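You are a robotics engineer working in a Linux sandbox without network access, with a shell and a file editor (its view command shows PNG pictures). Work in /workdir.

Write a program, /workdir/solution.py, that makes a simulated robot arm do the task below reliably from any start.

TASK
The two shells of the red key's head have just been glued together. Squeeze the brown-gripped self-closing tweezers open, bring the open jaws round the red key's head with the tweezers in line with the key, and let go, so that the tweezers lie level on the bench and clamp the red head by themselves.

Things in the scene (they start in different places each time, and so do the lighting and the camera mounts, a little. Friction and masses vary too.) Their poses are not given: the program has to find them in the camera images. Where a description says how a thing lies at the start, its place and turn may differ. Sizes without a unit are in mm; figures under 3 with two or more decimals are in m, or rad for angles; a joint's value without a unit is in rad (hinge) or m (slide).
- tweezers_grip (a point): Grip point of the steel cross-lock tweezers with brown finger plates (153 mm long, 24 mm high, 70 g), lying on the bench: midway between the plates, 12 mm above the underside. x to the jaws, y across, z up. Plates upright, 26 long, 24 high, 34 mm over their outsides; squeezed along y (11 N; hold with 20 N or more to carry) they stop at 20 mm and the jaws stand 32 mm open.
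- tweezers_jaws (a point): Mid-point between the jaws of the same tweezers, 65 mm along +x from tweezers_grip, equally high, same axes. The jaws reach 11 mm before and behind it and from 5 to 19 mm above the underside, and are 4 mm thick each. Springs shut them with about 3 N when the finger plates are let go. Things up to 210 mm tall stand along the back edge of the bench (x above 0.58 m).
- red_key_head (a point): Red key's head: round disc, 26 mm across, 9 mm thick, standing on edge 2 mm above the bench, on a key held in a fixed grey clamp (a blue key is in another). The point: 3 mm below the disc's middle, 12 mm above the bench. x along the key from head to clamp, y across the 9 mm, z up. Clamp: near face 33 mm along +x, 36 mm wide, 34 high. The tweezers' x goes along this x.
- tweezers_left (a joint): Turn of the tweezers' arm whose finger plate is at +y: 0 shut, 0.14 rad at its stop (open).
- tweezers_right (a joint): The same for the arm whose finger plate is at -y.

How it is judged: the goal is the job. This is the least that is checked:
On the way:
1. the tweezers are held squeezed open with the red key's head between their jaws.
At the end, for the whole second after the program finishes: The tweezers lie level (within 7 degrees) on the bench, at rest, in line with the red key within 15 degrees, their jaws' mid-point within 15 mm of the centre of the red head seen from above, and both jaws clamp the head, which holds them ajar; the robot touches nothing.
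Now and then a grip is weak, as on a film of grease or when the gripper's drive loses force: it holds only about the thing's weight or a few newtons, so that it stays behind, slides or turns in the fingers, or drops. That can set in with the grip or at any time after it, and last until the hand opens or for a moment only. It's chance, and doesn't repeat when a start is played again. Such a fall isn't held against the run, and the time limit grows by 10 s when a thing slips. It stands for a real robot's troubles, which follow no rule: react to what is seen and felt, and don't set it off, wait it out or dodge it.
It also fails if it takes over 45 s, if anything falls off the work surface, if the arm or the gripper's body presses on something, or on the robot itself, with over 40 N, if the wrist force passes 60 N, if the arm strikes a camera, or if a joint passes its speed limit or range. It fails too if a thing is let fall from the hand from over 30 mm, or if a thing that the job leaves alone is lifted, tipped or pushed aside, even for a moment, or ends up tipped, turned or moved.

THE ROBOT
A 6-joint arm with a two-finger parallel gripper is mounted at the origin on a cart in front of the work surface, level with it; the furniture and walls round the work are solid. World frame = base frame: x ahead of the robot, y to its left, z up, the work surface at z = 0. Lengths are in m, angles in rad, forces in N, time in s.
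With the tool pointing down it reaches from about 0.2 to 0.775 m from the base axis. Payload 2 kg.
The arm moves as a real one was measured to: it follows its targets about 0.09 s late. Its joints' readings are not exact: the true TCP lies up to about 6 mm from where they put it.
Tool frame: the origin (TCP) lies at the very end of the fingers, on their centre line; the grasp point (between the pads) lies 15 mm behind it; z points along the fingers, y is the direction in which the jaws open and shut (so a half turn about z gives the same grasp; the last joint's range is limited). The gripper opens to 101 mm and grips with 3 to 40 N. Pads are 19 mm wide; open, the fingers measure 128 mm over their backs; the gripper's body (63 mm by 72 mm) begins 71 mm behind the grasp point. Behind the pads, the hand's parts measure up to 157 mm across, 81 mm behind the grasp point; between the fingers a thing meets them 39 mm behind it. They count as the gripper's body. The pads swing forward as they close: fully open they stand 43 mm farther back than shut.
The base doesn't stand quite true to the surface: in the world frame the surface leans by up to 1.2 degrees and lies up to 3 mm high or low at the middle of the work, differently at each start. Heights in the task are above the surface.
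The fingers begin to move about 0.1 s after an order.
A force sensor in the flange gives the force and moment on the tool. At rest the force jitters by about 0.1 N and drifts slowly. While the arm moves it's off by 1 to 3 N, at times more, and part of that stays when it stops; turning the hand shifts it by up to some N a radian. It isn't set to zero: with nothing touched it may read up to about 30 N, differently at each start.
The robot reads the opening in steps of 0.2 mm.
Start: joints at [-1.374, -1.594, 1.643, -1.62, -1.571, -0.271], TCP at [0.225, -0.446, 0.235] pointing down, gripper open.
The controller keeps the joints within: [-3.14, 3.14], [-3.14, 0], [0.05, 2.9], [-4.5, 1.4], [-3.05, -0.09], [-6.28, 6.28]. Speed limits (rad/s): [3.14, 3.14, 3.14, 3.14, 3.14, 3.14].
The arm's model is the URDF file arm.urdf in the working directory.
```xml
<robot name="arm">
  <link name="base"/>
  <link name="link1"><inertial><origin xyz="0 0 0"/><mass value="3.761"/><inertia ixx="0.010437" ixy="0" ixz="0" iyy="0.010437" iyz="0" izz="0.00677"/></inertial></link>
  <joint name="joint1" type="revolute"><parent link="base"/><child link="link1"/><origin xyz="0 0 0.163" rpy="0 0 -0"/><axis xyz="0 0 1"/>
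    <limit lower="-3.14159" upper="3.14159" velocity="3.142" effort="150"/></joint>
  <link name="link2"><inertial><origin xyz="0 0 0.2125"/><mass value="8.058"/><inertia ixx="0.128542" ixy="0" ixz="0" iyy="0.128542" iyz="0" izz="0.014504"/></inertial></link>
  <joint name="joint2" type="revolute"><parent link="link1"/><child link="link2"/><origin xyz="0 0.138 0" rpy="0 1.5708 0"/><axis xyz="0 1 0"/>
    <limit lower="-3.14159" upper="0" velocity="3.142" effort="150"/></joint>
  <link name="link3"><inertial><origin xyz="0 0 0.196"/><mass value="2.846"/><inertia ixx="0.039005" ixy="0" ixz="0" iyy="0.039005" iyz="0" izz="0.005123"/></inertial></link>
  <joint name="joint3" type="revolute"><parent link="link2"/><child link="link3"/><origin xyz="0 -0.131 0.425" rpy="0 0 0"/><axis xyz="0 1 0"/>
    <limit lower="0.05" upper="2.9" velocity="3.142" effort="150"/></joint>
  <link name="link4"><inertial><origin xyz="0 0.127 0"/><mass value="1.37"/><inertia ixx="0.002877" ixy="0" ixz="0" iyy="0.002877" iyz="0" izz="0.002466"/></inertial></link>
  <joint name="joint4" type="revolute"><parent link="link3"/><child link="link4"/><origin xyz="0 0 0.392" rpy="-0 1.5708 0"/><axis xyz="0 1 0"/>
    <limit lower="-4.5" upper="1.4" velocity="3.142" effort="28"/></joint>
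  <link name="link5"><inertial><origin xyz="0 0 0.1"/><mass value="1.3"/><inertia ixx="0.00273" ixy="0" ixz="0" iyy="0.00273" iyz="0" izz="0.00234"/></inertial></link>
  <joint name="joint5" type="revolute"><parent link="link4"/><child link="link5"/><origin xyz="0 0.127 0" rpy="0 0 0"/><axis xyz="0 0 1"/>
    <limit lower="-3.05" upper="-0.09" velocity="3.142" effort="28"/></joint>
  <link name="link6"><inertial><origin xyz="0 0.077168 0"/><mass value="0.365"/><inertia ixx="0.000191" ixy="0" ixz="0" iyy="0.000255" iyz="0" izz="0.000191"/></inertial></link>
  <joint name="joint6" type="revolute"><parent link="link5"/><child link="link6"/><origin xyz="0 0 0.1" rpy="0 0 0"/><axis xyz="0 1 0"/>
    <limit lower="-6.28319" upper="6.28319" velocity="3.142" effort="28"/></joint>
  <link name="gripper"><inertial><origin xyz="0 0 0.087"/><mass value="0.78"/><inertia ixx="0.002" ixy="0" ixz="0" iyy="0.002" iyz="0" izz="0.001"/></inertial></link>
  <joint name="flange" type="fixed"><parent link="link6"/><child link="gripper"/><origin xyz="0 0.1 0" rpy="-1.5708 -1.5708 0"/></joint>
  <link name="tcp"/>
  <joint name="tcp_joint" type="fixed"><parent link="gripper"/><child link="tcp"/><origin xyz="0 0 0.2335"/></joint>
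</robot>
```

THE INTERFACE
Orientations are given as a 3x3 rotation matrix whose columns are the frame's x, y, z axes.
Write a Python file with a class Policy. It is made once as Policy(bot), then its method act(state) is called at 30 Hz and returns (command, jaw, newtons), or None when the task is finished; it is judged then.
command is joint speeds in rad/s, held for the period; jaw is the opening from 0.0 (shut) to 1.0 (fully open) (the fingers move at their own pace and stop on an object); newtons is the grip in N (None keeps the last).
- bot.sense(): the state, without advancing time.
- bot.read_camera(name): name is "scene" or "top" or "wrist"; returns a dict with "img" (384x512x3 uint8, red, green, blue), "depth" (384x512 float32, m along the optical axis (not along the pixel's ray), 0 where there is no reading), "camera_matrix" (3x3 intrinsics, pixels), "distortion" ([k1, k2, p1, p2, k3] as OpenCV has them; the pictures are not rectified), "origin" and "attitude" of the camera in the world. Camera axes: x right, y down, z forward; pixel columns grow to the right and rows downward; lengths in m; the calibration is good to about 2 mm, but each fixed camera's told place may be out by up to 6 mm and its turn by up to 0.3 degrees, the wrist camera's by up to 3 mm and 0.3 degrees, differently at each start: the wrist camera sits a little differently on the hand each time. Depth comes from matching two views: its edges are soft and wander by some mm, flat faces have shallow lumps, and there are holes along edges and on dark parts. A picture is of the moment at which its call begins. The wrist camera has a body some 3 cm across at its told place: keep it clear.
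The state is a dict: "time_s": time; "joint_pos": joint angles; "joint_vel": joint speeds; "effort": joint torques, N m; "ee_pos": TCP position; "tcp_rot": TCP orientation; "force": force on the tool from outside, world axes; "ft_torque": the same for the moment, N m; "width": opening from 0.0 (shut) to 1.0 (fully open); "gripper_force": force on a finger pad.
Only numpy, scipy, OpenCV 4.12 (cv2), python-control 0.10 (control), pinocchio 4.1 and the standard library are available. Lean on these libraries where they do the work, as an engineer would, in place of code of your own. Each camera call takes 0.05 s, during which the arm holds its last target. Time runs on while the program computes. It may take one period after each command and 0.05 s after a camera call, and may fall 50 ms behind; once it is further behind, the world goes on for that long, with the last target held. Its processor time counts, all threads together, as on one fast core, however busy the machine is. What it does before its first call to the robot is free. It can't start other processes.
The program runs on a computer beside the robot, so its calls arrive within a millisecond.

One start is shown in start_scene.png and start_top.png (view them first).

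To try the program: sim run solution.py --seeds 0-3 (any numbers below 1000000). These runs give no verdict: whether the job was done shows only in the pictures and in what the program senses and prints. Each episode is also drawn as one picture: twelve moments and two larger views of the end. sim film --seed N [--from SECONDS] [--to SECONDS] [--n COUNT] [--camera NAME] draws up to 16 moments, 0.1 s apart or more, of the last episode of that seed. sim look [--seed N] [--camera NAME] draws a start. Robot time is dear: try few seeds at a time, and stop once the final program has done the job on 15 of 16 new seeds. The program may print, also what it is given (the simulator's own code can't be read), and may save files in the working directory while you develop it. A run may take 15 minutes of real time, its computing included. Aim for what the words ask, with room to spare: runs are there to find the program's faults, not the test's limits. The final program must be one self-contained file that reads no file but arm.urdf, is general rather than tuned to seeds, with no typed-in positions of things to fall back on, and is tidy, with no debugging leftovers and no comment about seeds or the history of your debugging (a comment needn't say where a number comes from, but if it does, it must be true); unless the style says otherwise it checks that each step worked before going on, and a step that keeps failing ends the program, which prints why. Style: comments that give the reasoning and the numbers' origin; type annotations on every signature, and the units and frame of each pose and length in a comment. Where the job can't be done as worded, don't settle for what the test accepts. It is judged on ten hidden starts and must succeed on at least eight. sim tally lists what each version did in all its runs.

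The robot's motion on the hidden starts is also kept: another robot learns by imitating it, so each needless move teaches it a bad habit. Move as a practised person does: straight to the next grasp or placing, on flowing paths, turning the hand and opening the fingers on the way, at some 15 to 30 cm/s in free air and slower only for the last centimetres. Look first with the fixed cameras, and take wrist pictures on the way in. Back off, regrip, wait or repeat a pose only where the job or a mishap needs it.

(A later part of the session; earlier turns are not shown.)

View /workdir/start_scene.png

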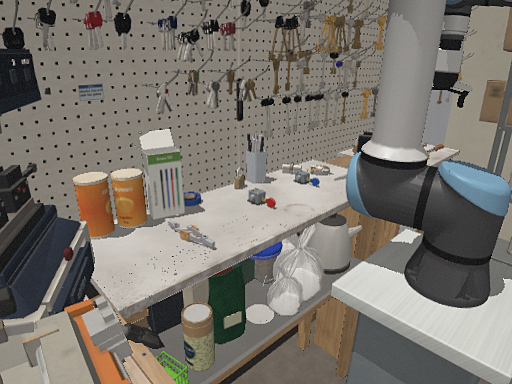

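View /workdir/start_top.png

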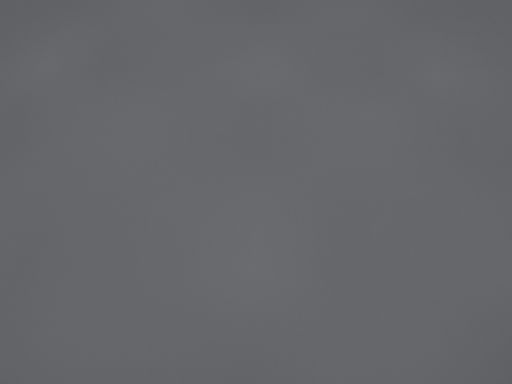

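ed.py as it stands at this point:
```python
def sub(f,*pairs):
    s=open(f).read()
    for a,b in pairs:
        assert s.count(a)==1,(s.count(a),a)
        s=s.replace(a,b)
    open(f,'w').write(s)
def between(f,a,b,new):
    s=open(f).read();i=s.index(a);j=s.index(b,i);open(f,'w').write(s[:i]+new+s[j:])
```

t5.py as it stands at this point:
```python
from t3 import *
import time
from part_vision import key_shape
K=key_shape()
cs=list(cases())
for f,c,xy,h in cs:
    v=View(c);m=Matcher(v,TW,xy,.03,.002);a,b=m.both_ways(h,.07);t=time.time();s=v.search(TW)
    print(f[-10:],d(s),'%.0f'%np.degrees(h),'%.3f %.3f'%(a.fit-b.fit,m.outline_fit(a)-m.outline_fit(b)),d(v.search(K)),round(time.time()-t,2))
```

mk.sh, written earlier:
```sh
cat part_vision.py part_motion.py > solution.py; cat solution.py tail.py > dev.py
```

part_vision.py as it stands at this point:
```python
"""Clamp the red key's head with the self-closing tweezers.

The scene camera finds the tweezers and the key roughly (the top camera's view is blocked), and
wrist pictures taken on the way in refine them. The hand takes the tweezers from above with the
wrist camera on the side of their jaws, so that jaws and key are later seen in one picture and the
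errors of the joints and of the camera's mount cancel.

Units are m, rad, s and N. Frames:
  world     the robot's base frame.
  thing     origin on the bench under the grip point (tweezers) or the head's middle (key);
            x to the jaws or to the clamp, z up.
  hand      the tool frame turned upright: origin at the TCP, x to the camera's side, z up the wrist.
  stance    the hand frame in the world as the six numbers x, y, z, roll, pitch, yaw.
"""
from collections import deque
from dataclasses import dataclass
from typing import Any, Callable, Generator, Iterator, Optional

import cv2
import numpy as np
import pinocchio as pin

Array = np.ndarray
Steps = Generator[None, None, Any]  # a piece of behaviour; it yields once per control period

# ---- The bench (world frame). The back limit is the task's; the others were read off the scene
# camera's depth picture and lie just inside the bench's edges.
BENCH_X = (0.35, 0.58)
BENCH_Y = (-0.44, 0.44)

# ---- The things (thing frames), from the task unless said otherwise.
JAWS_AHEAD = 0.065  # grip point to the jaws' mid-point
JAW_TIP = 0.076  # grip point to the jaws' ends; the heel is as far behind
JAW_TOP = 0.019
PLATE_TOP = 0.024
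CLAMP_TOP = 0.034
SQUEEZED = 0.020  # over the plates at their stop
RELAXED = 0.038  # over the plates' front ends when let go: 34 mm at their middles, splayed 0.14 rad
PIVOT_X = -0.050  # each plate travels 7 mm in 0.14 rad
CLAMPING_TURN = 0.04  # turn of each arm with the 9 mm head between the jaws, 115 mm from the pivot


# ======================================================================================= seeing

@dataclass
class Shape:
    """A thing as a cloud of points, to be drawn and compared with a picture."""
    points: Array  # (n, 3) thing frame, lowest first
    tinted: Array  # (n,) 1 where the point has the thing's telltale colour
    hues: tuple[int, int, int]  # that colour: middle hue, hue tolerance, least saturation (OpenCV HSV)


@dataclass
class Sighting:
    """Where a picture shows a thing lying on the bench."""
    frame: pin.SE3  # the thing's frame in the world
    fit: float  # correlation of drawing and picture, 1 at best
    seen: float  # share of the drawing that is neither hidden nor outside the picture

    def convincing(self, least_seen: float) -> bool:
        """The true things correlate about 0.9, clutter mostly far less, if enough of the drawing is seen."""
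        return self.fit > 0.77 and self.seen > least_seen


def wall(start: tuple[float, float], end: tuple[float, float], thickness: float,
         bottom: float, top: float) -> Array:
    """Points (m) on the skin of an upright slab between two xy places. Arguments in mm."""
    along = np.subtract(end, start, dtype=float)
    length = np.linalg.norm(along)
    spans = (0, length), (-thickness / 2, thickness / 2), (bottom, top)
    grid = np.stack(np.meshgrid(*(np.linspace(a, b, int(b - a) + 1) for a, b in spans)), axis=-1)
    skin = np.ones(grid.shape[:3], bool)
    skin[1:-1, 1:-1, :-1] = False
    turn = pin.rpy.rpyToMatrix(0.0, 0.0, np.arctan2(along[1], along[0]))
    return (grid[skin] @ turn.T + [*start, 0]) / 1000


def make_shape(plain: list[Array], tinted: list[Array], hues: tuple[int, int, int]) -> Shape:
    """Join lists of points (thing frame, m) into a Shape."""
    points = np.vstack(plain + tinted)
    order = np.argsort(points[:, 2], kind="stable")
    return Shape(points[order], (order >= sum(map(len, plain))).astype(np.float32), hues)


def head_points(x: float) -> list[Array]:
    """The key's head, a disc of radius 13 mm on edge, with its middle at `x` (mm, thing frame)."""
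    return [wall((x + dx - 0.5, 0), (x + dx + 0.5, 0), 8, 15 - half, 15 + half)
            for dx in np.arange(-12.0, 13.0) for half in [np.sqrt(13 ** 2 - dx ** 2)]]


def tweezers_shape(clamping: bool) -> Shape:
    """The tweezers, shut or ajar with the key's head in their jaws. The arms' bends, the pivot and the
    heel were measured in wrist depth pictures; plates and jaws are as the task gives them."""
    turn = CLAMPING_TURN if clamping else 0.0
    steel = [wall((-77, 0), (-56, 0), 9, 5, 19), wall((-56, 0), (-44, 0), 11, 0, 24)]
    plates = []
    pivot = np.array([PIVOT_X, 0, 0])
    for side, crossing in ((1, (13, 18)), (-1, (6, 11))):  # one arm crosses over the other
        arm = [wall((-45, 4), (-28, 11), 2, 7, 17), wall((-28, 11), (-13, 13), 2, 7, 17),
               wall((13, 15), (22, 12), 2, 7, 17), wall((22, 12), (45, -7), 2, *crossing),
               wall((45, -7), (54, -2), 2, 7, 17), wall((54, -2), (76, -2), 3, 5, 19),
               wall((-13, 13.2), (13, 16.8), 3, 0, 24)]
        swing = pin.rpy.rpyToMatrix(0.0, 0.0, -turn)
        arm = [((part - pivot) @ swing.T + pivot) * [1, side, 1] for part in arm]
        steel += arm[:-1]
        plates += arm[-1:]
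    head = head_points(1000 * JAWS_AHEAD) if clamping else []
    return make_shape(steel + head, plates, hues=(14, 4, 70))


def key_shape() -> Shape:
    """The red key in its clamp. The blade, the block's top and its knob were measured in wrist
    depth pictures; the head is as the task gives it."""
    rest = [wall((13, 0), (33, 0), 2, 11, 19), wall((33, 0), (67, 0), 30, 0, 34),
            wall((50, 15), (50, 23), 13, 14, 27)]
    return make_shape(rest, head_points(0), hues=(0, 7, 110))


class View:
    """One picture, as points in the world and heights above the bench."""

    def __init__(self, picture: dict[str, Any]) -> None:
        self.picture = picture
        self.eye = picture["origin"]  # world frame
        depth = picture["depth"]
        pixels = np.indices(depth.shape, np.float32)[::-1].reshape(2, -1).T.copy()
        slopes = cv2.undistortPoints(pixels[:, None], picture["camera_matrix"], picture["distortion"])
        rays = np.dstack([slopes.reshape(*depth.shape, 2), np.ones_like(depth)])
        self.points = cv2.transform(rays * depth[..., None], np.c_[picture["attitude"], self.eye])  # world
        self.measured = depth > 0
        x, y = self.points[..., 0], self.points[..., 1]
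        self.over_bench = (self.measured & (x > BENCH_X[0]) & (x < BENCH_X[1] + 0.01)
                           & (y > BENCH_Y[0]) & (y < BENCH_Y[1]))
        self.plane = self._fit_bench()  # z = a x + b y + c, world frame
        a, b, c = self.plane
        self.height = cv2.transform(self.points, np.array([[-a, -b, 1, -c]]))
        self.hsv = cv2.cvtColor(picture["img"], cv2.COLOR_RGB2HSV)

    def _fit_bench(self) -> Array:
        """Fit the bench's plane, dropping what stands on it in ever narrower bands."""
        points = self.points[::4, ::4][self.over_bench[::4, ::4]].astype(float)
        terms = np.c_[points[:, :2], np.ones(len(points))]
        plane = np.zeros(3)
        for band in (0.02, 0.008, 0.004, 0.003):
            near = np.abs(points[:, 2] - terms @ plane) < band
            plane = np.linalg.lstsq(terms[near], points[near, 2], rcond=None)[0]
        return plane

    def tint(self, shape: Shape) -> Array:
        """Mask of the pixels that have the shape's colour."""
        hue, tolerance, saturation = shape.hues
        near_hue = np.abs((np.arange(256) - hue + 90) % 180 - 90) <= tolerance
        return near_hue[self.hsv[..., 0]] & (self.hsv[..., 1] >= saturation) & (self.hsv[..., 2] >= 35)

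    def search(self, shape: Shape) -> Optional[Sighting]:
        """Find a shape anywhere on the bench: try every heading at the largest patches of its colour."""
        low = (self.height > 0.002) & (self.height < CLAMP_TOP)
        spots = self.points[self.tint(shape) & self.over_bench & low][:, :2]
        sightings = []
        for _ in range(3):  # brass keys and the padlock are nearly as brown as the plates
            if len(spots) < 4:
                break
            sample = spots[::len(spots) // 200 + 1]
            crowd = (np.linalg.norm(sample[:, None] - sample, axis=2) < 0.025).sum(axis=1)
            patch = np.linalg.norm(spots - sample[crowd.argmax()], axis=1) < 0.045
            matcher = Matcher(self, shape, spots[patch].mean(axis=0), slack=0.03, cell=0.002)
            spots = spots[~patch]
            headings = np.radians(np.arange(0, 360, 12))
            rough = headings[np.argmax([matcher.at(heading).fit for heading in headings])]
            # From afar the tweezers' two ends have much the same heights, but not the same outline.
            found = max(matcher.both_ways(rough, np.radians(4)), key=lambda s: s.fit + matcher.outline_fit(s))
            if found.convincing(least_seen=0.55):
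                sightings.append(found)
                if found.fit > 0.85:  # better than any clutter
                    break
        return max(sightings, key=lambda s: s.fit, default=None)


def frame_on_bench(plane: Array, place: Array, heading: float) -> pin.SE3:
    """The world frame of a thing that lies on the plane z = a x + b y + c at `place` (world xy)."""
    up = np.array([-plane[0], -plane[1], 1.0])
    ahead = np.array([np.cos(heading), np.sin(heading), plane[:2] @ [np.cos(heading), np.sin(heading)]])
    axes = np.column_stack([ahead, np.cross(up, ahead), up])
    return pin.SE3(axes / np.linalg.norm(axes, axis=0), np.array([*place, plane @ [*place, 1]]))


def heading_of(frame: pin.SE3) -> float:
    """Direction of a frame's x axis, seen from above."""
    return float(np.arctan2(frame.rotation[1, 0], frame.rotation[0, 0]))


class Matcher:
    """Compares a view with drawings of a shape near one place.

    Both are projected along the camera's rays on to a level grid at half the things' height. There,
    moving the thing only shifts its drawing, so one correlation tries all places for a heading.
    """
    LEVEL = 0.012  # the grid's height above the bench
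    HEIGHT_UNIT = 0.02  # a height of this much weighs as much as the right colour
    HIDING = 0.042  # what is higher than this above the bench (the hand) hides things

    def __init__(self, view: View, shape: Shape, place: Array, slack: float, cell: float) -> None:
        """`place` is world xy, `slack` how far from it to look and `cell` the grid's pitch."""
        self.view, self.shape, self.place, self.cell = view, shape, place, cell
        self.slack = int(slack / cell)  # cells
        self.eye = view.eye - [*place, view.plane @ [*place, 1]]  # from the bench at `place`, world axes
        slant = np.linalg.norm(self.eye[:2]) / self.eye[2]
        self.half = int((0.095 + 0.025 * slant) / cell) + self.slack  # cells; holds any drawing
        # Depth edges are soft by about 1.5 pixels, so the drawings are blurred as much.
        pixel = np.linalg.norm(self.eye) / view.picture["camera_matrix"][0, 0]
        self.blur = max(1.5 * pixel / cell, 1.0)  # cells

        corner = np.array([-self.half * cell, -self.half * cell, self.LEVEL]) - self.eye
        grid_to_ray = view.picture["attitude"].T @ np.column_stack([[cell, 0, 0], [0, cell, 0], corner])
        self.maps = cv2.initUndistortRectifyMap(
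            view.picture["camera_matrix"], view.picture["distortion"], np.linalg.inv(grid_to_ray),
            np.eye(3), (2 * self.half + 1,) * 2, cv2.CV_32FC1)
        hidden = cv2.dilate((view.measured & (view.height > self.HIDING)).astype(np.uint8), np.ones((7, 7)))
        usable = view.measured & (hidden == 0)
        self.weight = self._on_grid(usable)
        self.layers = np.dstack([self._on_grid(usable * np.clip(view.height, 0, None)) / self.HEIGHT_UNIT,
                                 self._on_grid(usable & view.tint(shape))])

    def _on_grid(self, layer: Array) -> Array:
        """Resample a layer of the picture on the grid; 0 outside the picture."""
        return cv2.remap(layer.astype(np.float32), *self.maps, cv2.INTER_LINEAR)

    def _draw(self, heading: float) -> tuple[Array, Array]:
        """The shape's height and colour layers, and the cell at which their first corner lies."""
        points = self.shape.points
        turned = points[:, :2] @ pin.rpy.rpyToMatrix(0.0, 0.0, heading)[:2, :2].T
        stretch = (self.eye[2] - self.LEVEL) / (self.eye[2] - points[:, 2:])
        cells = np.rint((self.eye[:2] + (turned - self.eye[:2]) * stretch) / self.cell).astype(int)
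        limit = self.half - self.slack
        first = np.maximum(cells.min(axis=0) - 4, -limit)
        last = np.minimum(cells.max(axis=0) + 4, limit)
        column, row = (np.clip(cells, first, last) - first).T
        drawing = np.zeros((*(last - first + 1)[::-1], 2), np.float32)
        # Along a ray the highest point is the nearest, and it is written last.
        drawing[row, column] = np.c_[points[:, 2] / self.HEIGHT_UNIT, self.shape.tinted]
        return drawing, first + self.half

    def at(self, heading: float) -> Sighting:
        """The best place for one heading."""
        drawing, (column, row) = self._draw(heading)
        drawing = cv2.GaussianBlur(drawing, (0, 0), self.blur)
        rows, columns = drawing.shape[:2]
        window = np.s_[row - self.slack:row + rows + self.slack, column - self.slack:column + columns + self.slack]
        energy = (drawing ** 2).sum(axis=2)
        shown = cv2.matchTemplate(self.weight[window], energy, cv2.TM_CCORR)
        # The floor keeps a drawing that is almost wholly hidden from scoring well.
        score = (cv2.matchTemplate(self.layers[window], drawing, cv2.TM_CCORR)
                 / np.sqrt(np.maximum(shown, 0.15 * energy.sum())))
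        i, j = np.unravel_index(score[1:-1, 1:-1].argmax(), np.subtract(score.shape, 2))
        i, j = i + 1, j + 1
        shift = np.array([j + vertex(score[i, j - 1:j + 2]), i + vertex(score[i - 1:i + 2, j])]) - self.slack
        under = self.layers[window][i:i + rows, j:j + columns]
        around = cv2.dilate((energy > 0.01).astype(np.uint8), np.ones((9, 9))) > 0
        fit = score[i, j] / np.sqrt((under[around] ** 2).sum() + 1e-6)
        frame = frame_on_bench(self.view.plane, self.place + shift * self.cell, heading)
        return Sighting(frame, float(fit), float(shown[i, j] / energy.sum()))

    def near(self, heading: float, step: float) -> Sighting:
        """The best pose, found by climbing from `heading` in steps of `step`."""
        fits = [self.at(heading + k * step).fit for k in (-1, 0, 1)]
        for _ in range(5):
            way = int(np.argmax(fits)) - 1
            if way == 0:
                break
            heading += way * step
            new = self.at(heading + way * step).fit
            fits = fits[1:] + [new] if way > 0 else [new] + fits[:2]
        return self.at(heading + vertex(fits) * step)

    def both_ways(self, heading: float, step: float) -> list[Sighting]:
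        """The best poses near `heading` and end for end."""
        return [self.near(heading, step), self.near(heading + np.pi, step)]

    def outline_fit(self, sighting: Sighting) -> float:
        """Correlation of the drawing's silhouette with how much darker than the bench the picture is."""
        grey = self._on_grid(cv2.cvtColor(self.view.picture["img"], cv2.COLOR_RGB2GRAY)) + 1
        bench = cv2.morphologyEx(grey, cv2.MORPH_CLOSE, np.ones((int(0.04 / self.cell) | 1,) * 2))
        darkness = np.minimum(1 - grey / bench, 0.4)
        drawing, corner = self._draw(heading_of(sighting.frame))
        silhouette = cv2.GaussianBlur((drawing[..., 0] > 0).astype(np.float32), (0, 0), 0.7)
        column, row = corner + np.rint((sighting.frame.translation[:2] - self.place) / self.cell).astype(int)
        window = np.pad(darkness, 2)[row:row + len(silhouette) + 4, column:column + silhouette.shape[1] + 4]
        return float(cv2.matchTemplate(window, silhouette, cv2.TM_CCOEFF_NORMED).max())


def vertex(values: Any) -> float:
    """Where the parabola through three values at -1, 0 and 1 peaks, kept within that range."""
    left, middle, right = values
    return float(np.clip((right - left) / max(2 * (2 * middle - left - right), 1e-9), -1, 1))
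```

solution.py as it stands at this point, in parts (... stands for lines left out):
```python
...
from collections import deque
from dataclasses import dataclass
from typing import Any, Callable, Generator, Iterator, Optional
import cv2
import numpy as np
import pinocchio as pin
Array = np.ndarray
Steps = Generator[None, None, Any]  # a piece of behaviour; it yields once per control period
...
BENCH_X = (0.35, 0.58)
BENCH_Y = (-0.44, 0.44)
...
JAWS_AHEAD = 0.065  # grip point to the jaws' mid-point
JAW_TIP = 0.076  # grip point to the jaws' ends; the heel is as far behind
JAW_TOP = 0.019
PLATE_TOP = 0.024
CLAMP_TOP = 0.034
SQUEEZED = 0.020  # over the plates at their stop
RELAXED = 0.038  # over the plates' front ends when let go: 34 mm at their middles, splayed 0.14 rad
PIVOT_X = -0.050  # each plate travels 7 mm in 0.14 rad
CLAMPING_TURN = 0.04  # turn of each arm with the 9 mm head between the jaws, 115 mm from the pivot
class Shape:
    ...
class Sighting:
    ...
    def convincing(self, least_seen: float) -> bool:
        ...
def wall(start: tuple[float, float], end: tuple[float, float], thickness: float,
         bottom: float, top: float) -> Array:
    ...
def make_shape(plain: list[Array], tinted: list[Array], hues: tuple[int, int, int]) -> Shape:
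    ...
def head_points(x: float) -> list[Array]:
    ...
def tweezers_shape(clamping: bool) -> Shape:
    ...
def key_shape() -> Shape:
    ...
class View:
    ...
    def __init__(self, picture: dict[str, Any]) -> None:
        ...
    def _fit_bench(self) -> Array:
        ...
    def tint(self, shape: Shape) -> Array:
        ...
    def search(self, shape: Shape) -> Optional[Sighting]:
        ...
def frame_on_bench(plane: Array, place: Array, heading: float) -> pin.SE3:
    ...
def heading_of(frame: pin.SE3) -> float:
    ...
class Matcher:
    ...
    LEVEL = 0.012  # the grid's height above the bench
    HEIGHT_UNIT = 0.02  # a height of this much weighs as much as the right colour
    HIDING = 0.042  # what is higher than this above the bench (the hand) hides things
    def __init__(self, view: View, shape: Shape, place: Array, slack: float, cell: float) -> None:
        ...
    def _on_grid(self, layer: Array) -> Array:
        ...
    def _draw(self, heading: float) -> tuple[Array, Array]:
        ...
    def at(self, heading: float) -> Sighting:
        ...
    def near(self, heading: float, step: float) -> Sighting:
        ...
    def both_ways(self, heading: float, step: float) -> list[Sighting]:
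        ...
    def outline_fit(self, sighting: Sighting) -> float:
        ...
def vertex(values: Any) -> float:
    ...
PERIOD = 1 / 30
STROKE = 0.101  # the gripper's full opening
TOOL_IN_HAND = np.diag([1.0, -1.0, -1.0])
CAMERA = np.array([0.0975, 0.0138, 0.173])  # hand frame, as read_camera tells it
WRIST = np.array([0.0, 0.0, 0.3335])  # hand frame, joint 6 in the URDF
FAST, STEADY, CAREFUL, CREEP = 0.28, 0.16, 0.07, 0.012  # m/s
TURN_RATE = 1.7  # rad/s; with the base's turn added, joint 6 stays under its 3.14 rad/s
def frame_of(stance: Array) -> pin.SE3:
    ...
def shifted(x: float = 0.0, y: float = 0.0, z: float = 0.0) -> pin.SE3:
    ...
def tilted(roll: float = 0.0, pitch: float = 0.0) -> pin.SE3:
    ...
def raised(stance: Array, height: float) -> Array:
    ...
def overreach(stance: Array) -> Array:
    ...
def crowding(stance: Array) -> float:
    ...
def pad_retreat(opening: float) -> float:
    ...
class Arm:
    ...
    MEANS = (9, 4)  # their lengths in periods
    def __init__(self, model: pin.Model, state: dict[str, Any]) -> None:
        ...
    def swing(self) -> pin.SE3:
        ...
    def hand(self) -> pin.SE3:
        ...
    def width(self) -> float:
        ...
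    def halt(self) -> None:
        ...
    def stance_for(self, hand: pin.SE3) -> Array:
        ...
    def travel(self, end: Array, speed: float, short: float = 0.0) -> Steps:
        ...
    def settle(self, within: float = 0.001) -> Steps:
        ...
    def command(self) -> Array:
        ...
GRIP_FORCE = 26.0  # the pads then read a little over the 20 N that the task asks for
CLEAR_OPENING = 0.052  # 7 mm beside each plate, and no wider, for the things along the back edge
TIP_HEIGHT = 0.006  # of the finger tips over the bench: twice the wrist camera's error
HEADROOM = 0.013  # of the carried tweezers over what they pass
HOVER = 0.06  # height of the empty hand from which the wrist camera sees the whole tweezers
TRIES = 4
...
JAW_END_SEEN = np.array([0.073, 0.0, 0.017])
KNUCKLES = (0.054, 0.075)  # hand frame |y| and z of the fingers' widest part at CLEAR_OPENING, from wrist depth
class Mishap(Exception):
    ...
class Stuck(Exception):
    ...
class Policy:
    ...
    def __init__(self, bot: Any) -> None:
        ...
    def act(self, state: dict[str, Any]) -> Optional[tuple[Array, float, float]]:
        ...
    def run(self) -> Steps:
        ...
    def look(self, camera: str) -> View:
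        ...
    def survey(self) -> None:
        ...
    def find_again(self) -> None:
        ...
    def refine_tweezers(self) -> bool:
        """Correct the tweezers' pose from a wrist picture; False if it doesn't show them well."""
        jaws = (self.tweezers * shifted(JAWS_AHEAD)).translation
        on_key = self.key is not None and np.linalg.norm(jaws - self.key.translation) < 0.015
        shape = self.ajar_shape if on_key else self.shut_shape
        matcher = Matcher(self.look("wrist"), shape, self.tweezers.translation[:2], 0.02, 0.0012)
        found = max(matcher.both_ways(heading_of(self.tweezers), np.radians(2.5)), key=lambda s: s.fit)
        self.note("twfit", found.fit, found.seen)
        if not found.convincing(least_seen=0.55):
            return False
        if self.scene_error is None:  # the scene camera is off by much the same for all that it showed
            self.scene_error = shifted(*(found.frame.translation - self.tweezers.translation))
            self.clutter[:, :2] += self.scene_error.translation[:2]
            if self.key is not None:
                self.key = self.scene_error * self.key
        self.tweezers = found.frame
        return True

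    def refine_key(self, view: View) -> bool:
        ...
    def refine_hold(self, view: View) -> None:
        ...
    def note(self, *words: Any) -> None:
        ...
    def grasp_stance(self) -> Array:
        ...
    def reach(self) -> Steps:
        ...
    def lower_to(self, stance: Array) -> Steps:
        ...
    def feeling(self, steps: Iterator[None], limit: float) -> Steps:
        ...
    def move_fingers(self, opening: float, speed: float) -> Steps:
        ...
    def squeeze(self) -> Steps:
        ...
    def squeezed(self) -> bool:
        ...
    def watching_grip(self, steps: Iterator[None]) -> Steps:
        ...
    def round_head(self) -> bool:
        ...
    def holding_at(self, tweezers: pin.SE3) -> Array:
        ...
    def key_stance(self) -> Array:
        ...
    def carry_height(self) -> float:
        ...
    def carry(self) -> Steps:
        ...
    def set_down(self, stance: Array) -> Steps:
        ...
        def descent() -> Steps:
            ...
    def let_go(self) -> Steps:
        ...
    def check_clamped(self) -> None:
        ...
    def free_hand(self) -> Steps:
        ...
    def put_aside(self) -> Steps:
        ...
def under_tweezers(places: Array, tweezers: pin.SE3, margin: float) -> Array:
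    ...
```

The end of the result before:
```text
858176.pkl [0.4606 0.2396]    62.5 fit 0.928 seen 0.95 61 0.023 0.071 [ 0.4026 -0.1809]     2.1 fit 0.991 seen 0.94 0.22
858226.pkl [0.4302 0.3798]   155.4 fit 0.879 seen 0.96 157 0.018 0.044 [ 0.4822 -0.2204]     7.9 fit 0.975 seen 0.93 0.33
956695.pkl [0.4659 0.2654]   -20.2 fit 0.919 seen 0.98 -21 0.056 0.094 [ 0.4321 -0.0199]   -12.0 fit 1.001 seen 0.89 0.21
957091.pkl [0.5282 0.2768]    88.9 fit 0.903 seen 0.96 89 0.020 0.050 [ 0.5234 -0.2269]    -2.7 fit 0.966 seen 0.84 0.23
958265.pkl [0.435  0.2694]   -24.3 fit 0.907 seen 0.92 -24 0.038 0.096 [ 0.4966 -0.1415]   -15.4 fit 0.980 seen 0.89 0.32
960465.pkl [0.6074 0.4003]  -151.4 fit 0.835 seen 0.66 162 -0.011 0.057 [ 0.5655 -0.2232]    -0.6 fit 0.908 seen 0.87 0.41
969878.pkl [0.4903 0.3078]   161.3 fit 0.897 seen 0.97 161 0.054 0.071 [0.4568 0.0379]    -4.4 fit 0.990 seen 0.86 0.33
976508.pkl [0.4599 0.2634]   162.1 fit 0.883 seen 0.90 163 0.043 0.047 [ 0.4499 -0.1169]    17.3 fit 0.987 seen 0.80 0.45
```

```bash
cd /workdir; python3 - <<'E'
from ed import *
V='part_vision.py'
sub(V,('''(OpenCV HSV)
''','''(OpenCV HSV)
    farthest: float  # world x up to which that colour is looked for
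'''),
('hues: tuple[int, int, int]) -> Shape','hues: tuple[int, int, int], farthest: float) -> Shape'),
('astype(np.float32), hues)','astype(np.float32), hues, farthest)'),
('    return make_shape(steel + head, plates, hues=(14, 4, 70))','''    # The orange cans at the back have the plates' hue, so the search stops short of them.
    return make_shape(steel + head, plates, hues=(14, 4, 70), farthest=BENCH_X[1] - 0.02)'''),
('hues=(0, 7, 110))','hues=(0, 6, 110), farthest=BENCH_X[1] + 0.01)'),
('''[:, :2]
        sightings''','''[:, :2]
        spots = spots[spots[:, 0] < shape.farthest]
        sightings'''))
E
sh mk.sh; python3 t5.py;  sim run dev.py --seeds 8-15
```

```text
858176.pkl [0.4603 0.2395]    62.6 fit 0.927 seen 0.96 61 0.023 0.071 [ 0.4025 -0.1807]     2.2 fit 0.993 seen 0.94 0.22
858226.pkl [0.4302 0.3798]   155.4 fit 0.879 seen 0.96 157 0.018 0.044 [ 0.4822 -0.2204]     7.9 fit 0.975 seen 0.93 0.23
956695.pkl [0.4659 0.2654]   -20.2 fit 0.919 seen 0.98 -21 0.056 0.094 [ 0.432 -0.02 ]   -11.9 fit 1.000 seen 0.89 0.22
957091.pkl [0.5282 0.2768]    88.9 fit 0.903 seen 0.96 89 0.020 0.050 [ 0.5235 -0.227 ]    -2.8 fit 0.964 seen 0.84 0.23
958265.pkl [0.435  0.2694]   -24.3 fit 0.907 seen 0.92 -24 0.038 0.096 [ 0.4979 -0.1423]   -15.9 fit 0.980 seen 0.88 0.22
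960465.pkl [0.455  0.2034]   162.6 fit 0.868 seen 0.95 162 -0.011 0.057 [ 0.5655 -0.2232]    -0.6 fit 0.908 seen 0.87 0.22
969878.pkl [0.4903 0.3078]   161.3 fit 0.897 seen 0.97 161 0.054 0.071 [0.4568 0.0379]    -4.4 fit 0.990 seen 0.86 0.23
976508.pkl [0.4599 0.2634]   162.1 fit 0.883 seen 0.90 163 0.043 0.047 [ 0.4498 -0.1169]    17.2 fit 0.986 seen 0.81 0.34
seed 8: ran (10.07 s, 0.22 s of it while the program computed)
  peaks (forces smoothed over 0.04 s; joint_speed as a share of its limit): {'wrist_N': 11.27, 'joint_speed': 0.28}
  printed:
    0.00 survey [418.5 309.7   4.1] 59.0 [517.   82.1   4.9] -3.8
    3.37 twfit 0.9233 0.9881
    3.37 tw True [422.2 308.3   1.1] 57.8 tcp [410. 276.  90.]
    5.55 hold -0.0012 0.0001 0.0003
    6.17 hold 0.0002 0.0001 0.0003
    6.17 keyfit 0.9647 0.695
    6.17 key True [522.3  76.8   1.6] -4.0 tcp [450. 127.  54.]
    7.45 down True 0.0003
    8.72 end 0.9403 0.9811 -0.0003 0.0 -0.6961 0.0234
    Done: the tweezers lie on the bench and clamp the red head.
    data/r1799222162169.pkl
seed 9: ran (10.83 s, 0.25 s of it while the program computed)
  peaks (forces smoothed over 0.04 s; joint_speed as a share of its limit): {'wrist_N': 9.95, 'joint_speed': 0.68}
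  printed:
    0.00 survey [471.  231.9  -3. ] -169.7 [ 5.673e+02 -5.000e-01 -3.100e+00] 5.7
    3.20 twfit 0.9113 0.8092
    3.20 tw True [477.5 233.3  -2.2] -170.1 tcp [458. 199.  85.]
    5.38 hold 0.0 -0.0023 0.0002
    6.83 hold 0.0002 0.0001 0.0001
    6.83 keyfit 0.9628 0.8802
    6.83 key True [ 5.684e+02 -3.000e+00  3.000e-01] 14.8 tcp [505.  30.  52.]
    8.22 down True 0.0001
    9.48 end 0.9277 0.9957 0.0002 -0.0011 -0.563 0.0237
    Done: the tweezers lie on the bench and clamp the red head.
    data/r1799222162813.pkl
seed 10: ran (11.48 s, 0.23 s of it while the program computed)
  peaks (forces smoothed over 0.04 s; joint_speed as a share of its limit): {'wrist_N': 16.53, 'joint_speed': 0.57}
  printed:
    0.00 survey [397.  356.4   8. ] -104.3 [ 506.9 -163.9    1.5] 26.2
    3.52 twfit 0.9177 0.981
    3.52 tw True [407.5 356.2   6.4] -104.9 tcp [390. 322.  94.]
    5.73 hold -0.0018 0.0043 -0.0005
    7.52 hold 0.0 0.0001 -0.0007
    7.52 keyfit 0.9792 0.9889
    7.52 key True [ 513.3 -173.     0.6] 12.0 tcp [ 456. -152.   52.]
    8.87 down True 0.0008
    10.13 end 0.9368 0.9919 0.0004 -0.0002 -0.2655 0.0233
    Done: the tweezers lie on the bench and clamp the red head.
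    data/r1799222161227.pkl
seed 11: ran (11.38 s, 0.23 s of it while the program computed)
  peaks (forces smoothed over 0.04 s; joint_speed as a share of its limit): {'wrist_N': 17.64, 'joint_speed': 0.67}
  printed:
    0.00 survey [447.5 380.9  -7.8] 169.3 [448.3  29.8  -5.3] -14.5
    3.65 twfit 0.8898 0.8471
    3.65 tw True [461.  384.2  -5.2] 169.3 tcp [438. 347.  78.]
    5.87 hold 0.0004 -0.0028 0.0002
    7.38 hold -0.0002 -0.0 0.0002
    7.38 keyfit 0.9656 0.5732
    7.38 key True [449.8  30.6  -2.2] -12.4 tcp [406.  89.  48.]
    8.77 down True 0.0003
    10.03 end 0.928 0.9345 -0.0003 -0.002 -0.6563 0.0235
    Done: the tweezers lie on the bench and clamp the red head.
    data/r1799222160836.pkl
seed 12: ran (10.72 s, 0.24 s of it while the program computed)
  peaks (forces smoothed over 0.04 s; joint_speed as a share of its limit): {'wrist_N': 13.12, 'joint_speed': 0.67}
  printed:
    0.00 survey [446.2 234.1  -0.9] 169.3 [439.1 -56.2   2.2] -6.9
    3.16 twfit 0.9167 0.8791
    3.16 tw True [452.1 235.5   1.8] 171.8 tcp [435. 201.  85.]
    5.34 hold 0.0003 0.0002 0.0002
    6.86 hold -0.0001 -0.0003 0.0001
    6.86 keyfit 0.9609 0.4391
    6.86 key True [448.7 -60.2   5.5] -13.7 tcp [390.  -8.  55.]
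    8.11 down True 0.0005
    9.38 end 0.9349 0.9212 -0.0009 -0.0006 -0.0758 0.0234
    Done: the tweezers lie on the bench and clamp the red head.
    data/r1799222173628.pkl
seed 13: ran (11.33 s, 0.25 s of it while the program computed)
  peaks (forces smoothed over 0.04 s; joint_speed as a share of its limit): {'wrist_N': 10.63, 'joint_speed': 0.73}
  printed:
    0.00 survey [438.9 298.9   4.3] 160.6 [ 516.4 -149.2    1. ] -19.5
    3.40 twfit 0.9214 0.9155
    3.40 tw True [451.8 300.1   3.8] 161.9 tcp [429. 265.  91.]
    5.62 hold -0.0005 -0.0035 -0.0003
    7.33 hold 0.0003 -0.0005 -0.0005
    7.33 keyfit 0.9723 0.4616
    7.33 key True [ 526.4 -162.1    1.3] -17.0 tcp [ 469. -106.   54.]
    8.72 down True 0.0008
    9.98 end 0.941 0.9924 0.0004 -0.0 -0.2098 0.0235
    Done: the tweezers lie on the bench and clamp the red head.
    data/r1799222175807.pkl
seed 14: ran (9.99 s, 0.24 s of it while the program computed)
  peaks (forces smoothed over 0.04 s; joint_speed as a share of its limit): {'wrist_N': 15.22, 'joint_speed': 0.25}
  printed:
    0.00 survey [478.1 275.6  -0.7] 20.0 [513.3  73.    0.9] 7.7
    3.36 twfit 0.9077 0.992
    3.36 tw True [481.8 269.9   0.6] 20.4 tcp [467. 243.  86.]
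    5.54 hold -0.0007 -0.0016 -0.0003
    6.09 hold -0.0001 0.0 -0.0002
    6.09 keyfit 0.9664 0.9728
    6.09 key True [521.6  60.7   2.8] 7.9 tcp [459. 104.  54.]
    7.38 down True 0.0007
    8.64 end 0.9359 0.9867 0.0006 0.0 -0.6202 0.0237
    Done: the tweezers lie on the bench and clamp the red head.
    data/r1799222173544.pkl
seed 15: ran (9.96 s, 0.24 s of it while the program computed)
  peaks (forces smoothed over 0.04 s; joint_speed as a share of its limit): {'wrist_N': 16.12, 'joint_speed': 0.4}
  printed:
    0.00 survey [485.1 253.7  -2.8] 72.8 [451.8  75.1  -6. ] -6.6
    3.29 twfit 0.9123 0.9932
    3.29 tw True [492.6 257.4   4. ] 75.0 tcp [473. 221.  83.]
    5.44 hold -0.0001 0.0046 0.0003
    6.06 hold -0.0001 0.0 0.0003
    6.06 keyfit 0.9532 0.9945
    6.06 key True [462.4  77.5   1.5] -4.6 tcp [414. 119.  53.]
    7.34 down True 0.0004
    8.61 end 0.912 0.9466 -0.0003 -0.0006 -0.9973 0.0235
    Done: the tweezers lie on the bench and clamp the red head.
    data/r1799222176582.pkl
seed 8 drawn, picture: /workdir/pics/film_23_8.png
seed 9 drawn, picture: /workdir/pics/film_23_9.png
seed 10 drawn, picture: /workdir/pics/film_23_10.png
seed 11 drawn, picture: /workdir/pics/film_23_11.png
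seed 12 drawn, picture: /workdir/pics/film_23_12.png
seed 13 drawn, picture: /workdir/pics/film_23_13.png
seed 14 drawn, picture: /workdir/pics/film_23_14.png
seed 15 drawn, picture: /workdir/pics/film_23_15.png
8 run
```

```bash
cd /workdir; python3 - <<'E'
from ed import *
sub('part_vision.py',('for _ in range(5):\n            way','for _ in range(8):\n            way'))
sub('part_motion.py',('0.02, 0.0012)','0.025, 0.0012)'))
E
cat > inj.py <<'E'

_Q=Policy
class Policy(_Q):
    t0=None;over=False
    def act(s,st):
        if s.t0 is None and s.arm.opening<.045: s.t0=st['time_s']
        on=s.t0 is not None and not s.over and T0<=st['time_s']-s.t0<T0+DUR
        if on and KIND=='drop': st=dict(st,width=.19)
        was=s.arm.opening
        r=super().act(st)
        if r is None: return r
        if s.t0 is not None and s.arm.opening>.04 and was<.04: s.over=True
        if on: return (r[0],r[1],3.0) if KIND=='weak' else (r[0],.42 if st['time_s']-s.t0<T0+.3 else 0,r[2])
        return r
E
sh mk.sh
mk(){ (cat dev.py; echo "KIND,T0,DUR='$2',$3,$4"; cat inj.py) > $1.py; }
mk fa weak 0 99; mk fb weak 1.4 99; mk fc drop 1.3 0.6; mk fd weak 1.3 0.3
sim run fa.py --seeds 16; sim run fb.py --seeds 17;sim run fc.py --seeds 18-19;sim run fd.py --seeds 20
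```

```text
seed 16: ran (14.61 s, 0.33 s of it while the program computed)
  peaks (forces smoothed over 0.04 s; joint_speed as a share of its limit): {'wrist_N': 14.9, 'joint_speed': 0.55}
  printed:
    0.00 survey [380.6 254.5  -2.6] -83.9 [ 4.676e+02 -2.202e+02 -4.000e-01] 17.0
    3.19 twfit 0.9032 0.8582
    3.19 tw True [385.8 254.3   4.2] -86.6 tcp [373. 221.  84.]
    5.2 s: the squeeze ended at 35 mm and 4 N
    5.74 down False -0.004
    6.71 again [386.2 254.2   4. ] -86.3
    6.88 twfit 0.9164 0.9861
    6.88 tw True [386.2 254.5   4. ] -86.2 tcp [386. 254.  61.]
    9.06 hold -0.0006 0.0008 0.0001
    10.64 hold -0.0001 0.0003 0.0004
    10.64 keyfit 0.969 0.8938
    10.64 key True [ 467.5 -230.5    8.1] 12.7 tcp [ 409. -199.   58.]
    11.99 down True 0.0
    13.26 end 0.9259 0.9353 -0.0004 0.0002 -0.8243 0.0236
    Done: the tweezers lie on the bench and clamp the red head.
    data/r1799222223099.pkl
seed 16 drawn, picture: /workdir/pics/film_24_16.png
1 run
seed 17: ran (15.83 s, 0.3 s of it while the program computed)
  peaks (forces smoothed over 0.04 s; joint_speed as a share of its limit): {'wrist_N': 11.56, 'joint_speed': 0.58}
  printed:
    0.00 survey [495.3 143.5   4.7] -178.5 [499.   48.1   3.2] 7.1
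    2.90 twfit 0.9239 0.9795
    2.90 tw True [494.8 136.3   7. ] -177.9 tcp [480. 112.  92.]
    5.08 hold -0.0013 0.0009 -0.0006
    5.4 s: the grip has given way
    7.70 down False -0.004
    8.63 again [476.2 105.2   6.2] -124.1
    8.80 twfit 0.9371 0.983
    8.80 tw True [477.1 106.6   6.3] -124.0 tcp [477. 106.  65.]
    10.98 hold -0.0008 0.0003 -0.0001
    11.97 hold -0.0 0.0 -0.0001
    11.97 keyfit 0.9616 0.8212
    11.97 key True [504.2  36.2   5.8] 2.5 tcp [443.  48.  57.]
    13.22 down True 0.0004
    14.48 end 0.9318 0.981 0.0004 0.0001 0.9599 0.0234
    Done: the tweezers lie on the bench and clamp the red head.
    data/r1799222247713.pkl
seed 17 drawn, picture: /workdir/pics/film_25_17.png
1 run
seed 18: ran (14.92 s, 0.31 s of it while the program computed)
  peaks (forces smoothed over 0.04 s; joint_speed as a share of its limit): {'wrist_N': 20.89, 'joint_speed': 0.68}
  printed:
    0.00 survey [469.2 341.2   4. ] -157.4 [451.7  44.3   2.5] 2.5
    3.54 twfit 0.9205 0.9906
    3.54 tw True [484.6 343.7   5.5] -157.6 tcp [459. 308.  90.]
    5.76 hold 0.0006 -0.0006 0.0003
    6.5 s: the tweezers slid out
    7.01 again [453.1 223.7   4.7] -92.2
    7.74 twfit 0.8953 0.5457
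    7.74 tw False [453.1 223.7   4.7] -92.2 tcp [441. 182.  72.]
    8.09 twfit 0.9341 0.9771
    8.09 tw True [454.2 226.3   4.6] -91.8 tcp [452. 219.  67.]
    10.28 hold -0.0005 -0.001 0.0006
    10.93 hold -0.0003 0.0001 0.0005
    10.93 keyfit 0.9646 0.7583
    10.93 key True [462.4  37.    5. ] 2.4 tcp [415.  88.  55.]
    12.31 down True 0.0002
    13.57 end 0.9277 0.9388 -0.0003 -0.0015 -0.2912 0.0235
    Done: the tweezers lie on the bench and clamp the red head.
    data/r1799222269338.pkl
seed 19: ran (14.77 s, 0.31 s of it while the program computed)
  peaks (forces smoothed over 0.04 s; joint_speed as a share of its limit): {'wrist_N': 17.14, 'joint_speed': 0.47}
  printed:
    0.00 survey [431.8 365.8   0.9] 129.0 [494.9 145.1  -0.7] -0.4
    3.58 twfit 0.8965 0.9909
    3.58 tw True [440.6 363.9   3.4] 128.7 tcp [423. 332.  87.]
    5.76 hold 0.0001 0.0014 0.0003
    6.5 s: the tweezers slid out
    7.04 again [440.3 292.3   2.6] 67.4
    8.24 twfit 0.9224 0.9846
    8.24 tw True [440.2 292.1   2.7] 66.4 tcp [440. 258.  89.]
    10.43 hold -0.0009 0.0016 0.0005
    10.84 hold 0.0 -0.0 0.0006
    10.84 keyfit 0.9592 0.9905
    10.84 key True [495.9 141.5   2.4] 1.3 tcp [439. 185.  53.]
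    12.16 down True 0.0006
    13.43 end 0.9249 0.9714 -0.0003 -0.0001 -0.6145 0.0238
    Done: the tweezers lie on the bench and clamp the red head.
    data/r1799222268772.pkl
seed 18 drawn, picture: /workdir/pics/film_27_18.png
seed 19 drawn, picture: /workdir/pics/film_27_19.png
2 run
seed 20: ran (15.72 s, 0.32 s of it while the program computed)
  peaks (forces smoothed over 0.04 s; joint_speed as a share of its limit): {'wrist_N': 20.41, 'joint_speed': 0.62}
  printed:
    0.00 survey [463.5 289.7   1.8] -129.7 [456.2 129.    3.9] 15.0
    3.36 twfit 0.9324 0.983
    3.36 tw True [473.2 295.5   0.6] -131.0 tcp [453. 257.  88.]
    5.58 hold 0.0001 0.0 -0.0004
    5.8 s: the grip has given way
    7.42 down True 0.0059
    8.69 again [456.7 251.2   0.6] -96.9
    8.85 twfit 0.9197 0.9894
    8.85 tw True [457.1 251.6   0.6] -96.9 tcp [457. 254.  68.]
    11.03 hold -0.0009 0.0001 0.0
    11.82 hold 0.0 -0.0004 0.0001
    11.82 keyfit 0.9629 0.9845
    11.82 key True [463.3 130.6   2.5] 16.1 tcp [416. 150.  54.]
    13.10 down True 0.0006
    14.37 end 0.9256 0.9278 -0.001 -0.0011 0.4963 0.0235
    Done: the tweezers lie on the bench and clamp the red head.
    data/r1799222290371.pkl
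seed 20 drawn, picture: /workdir/pics/film_28_20.png
1 run
```

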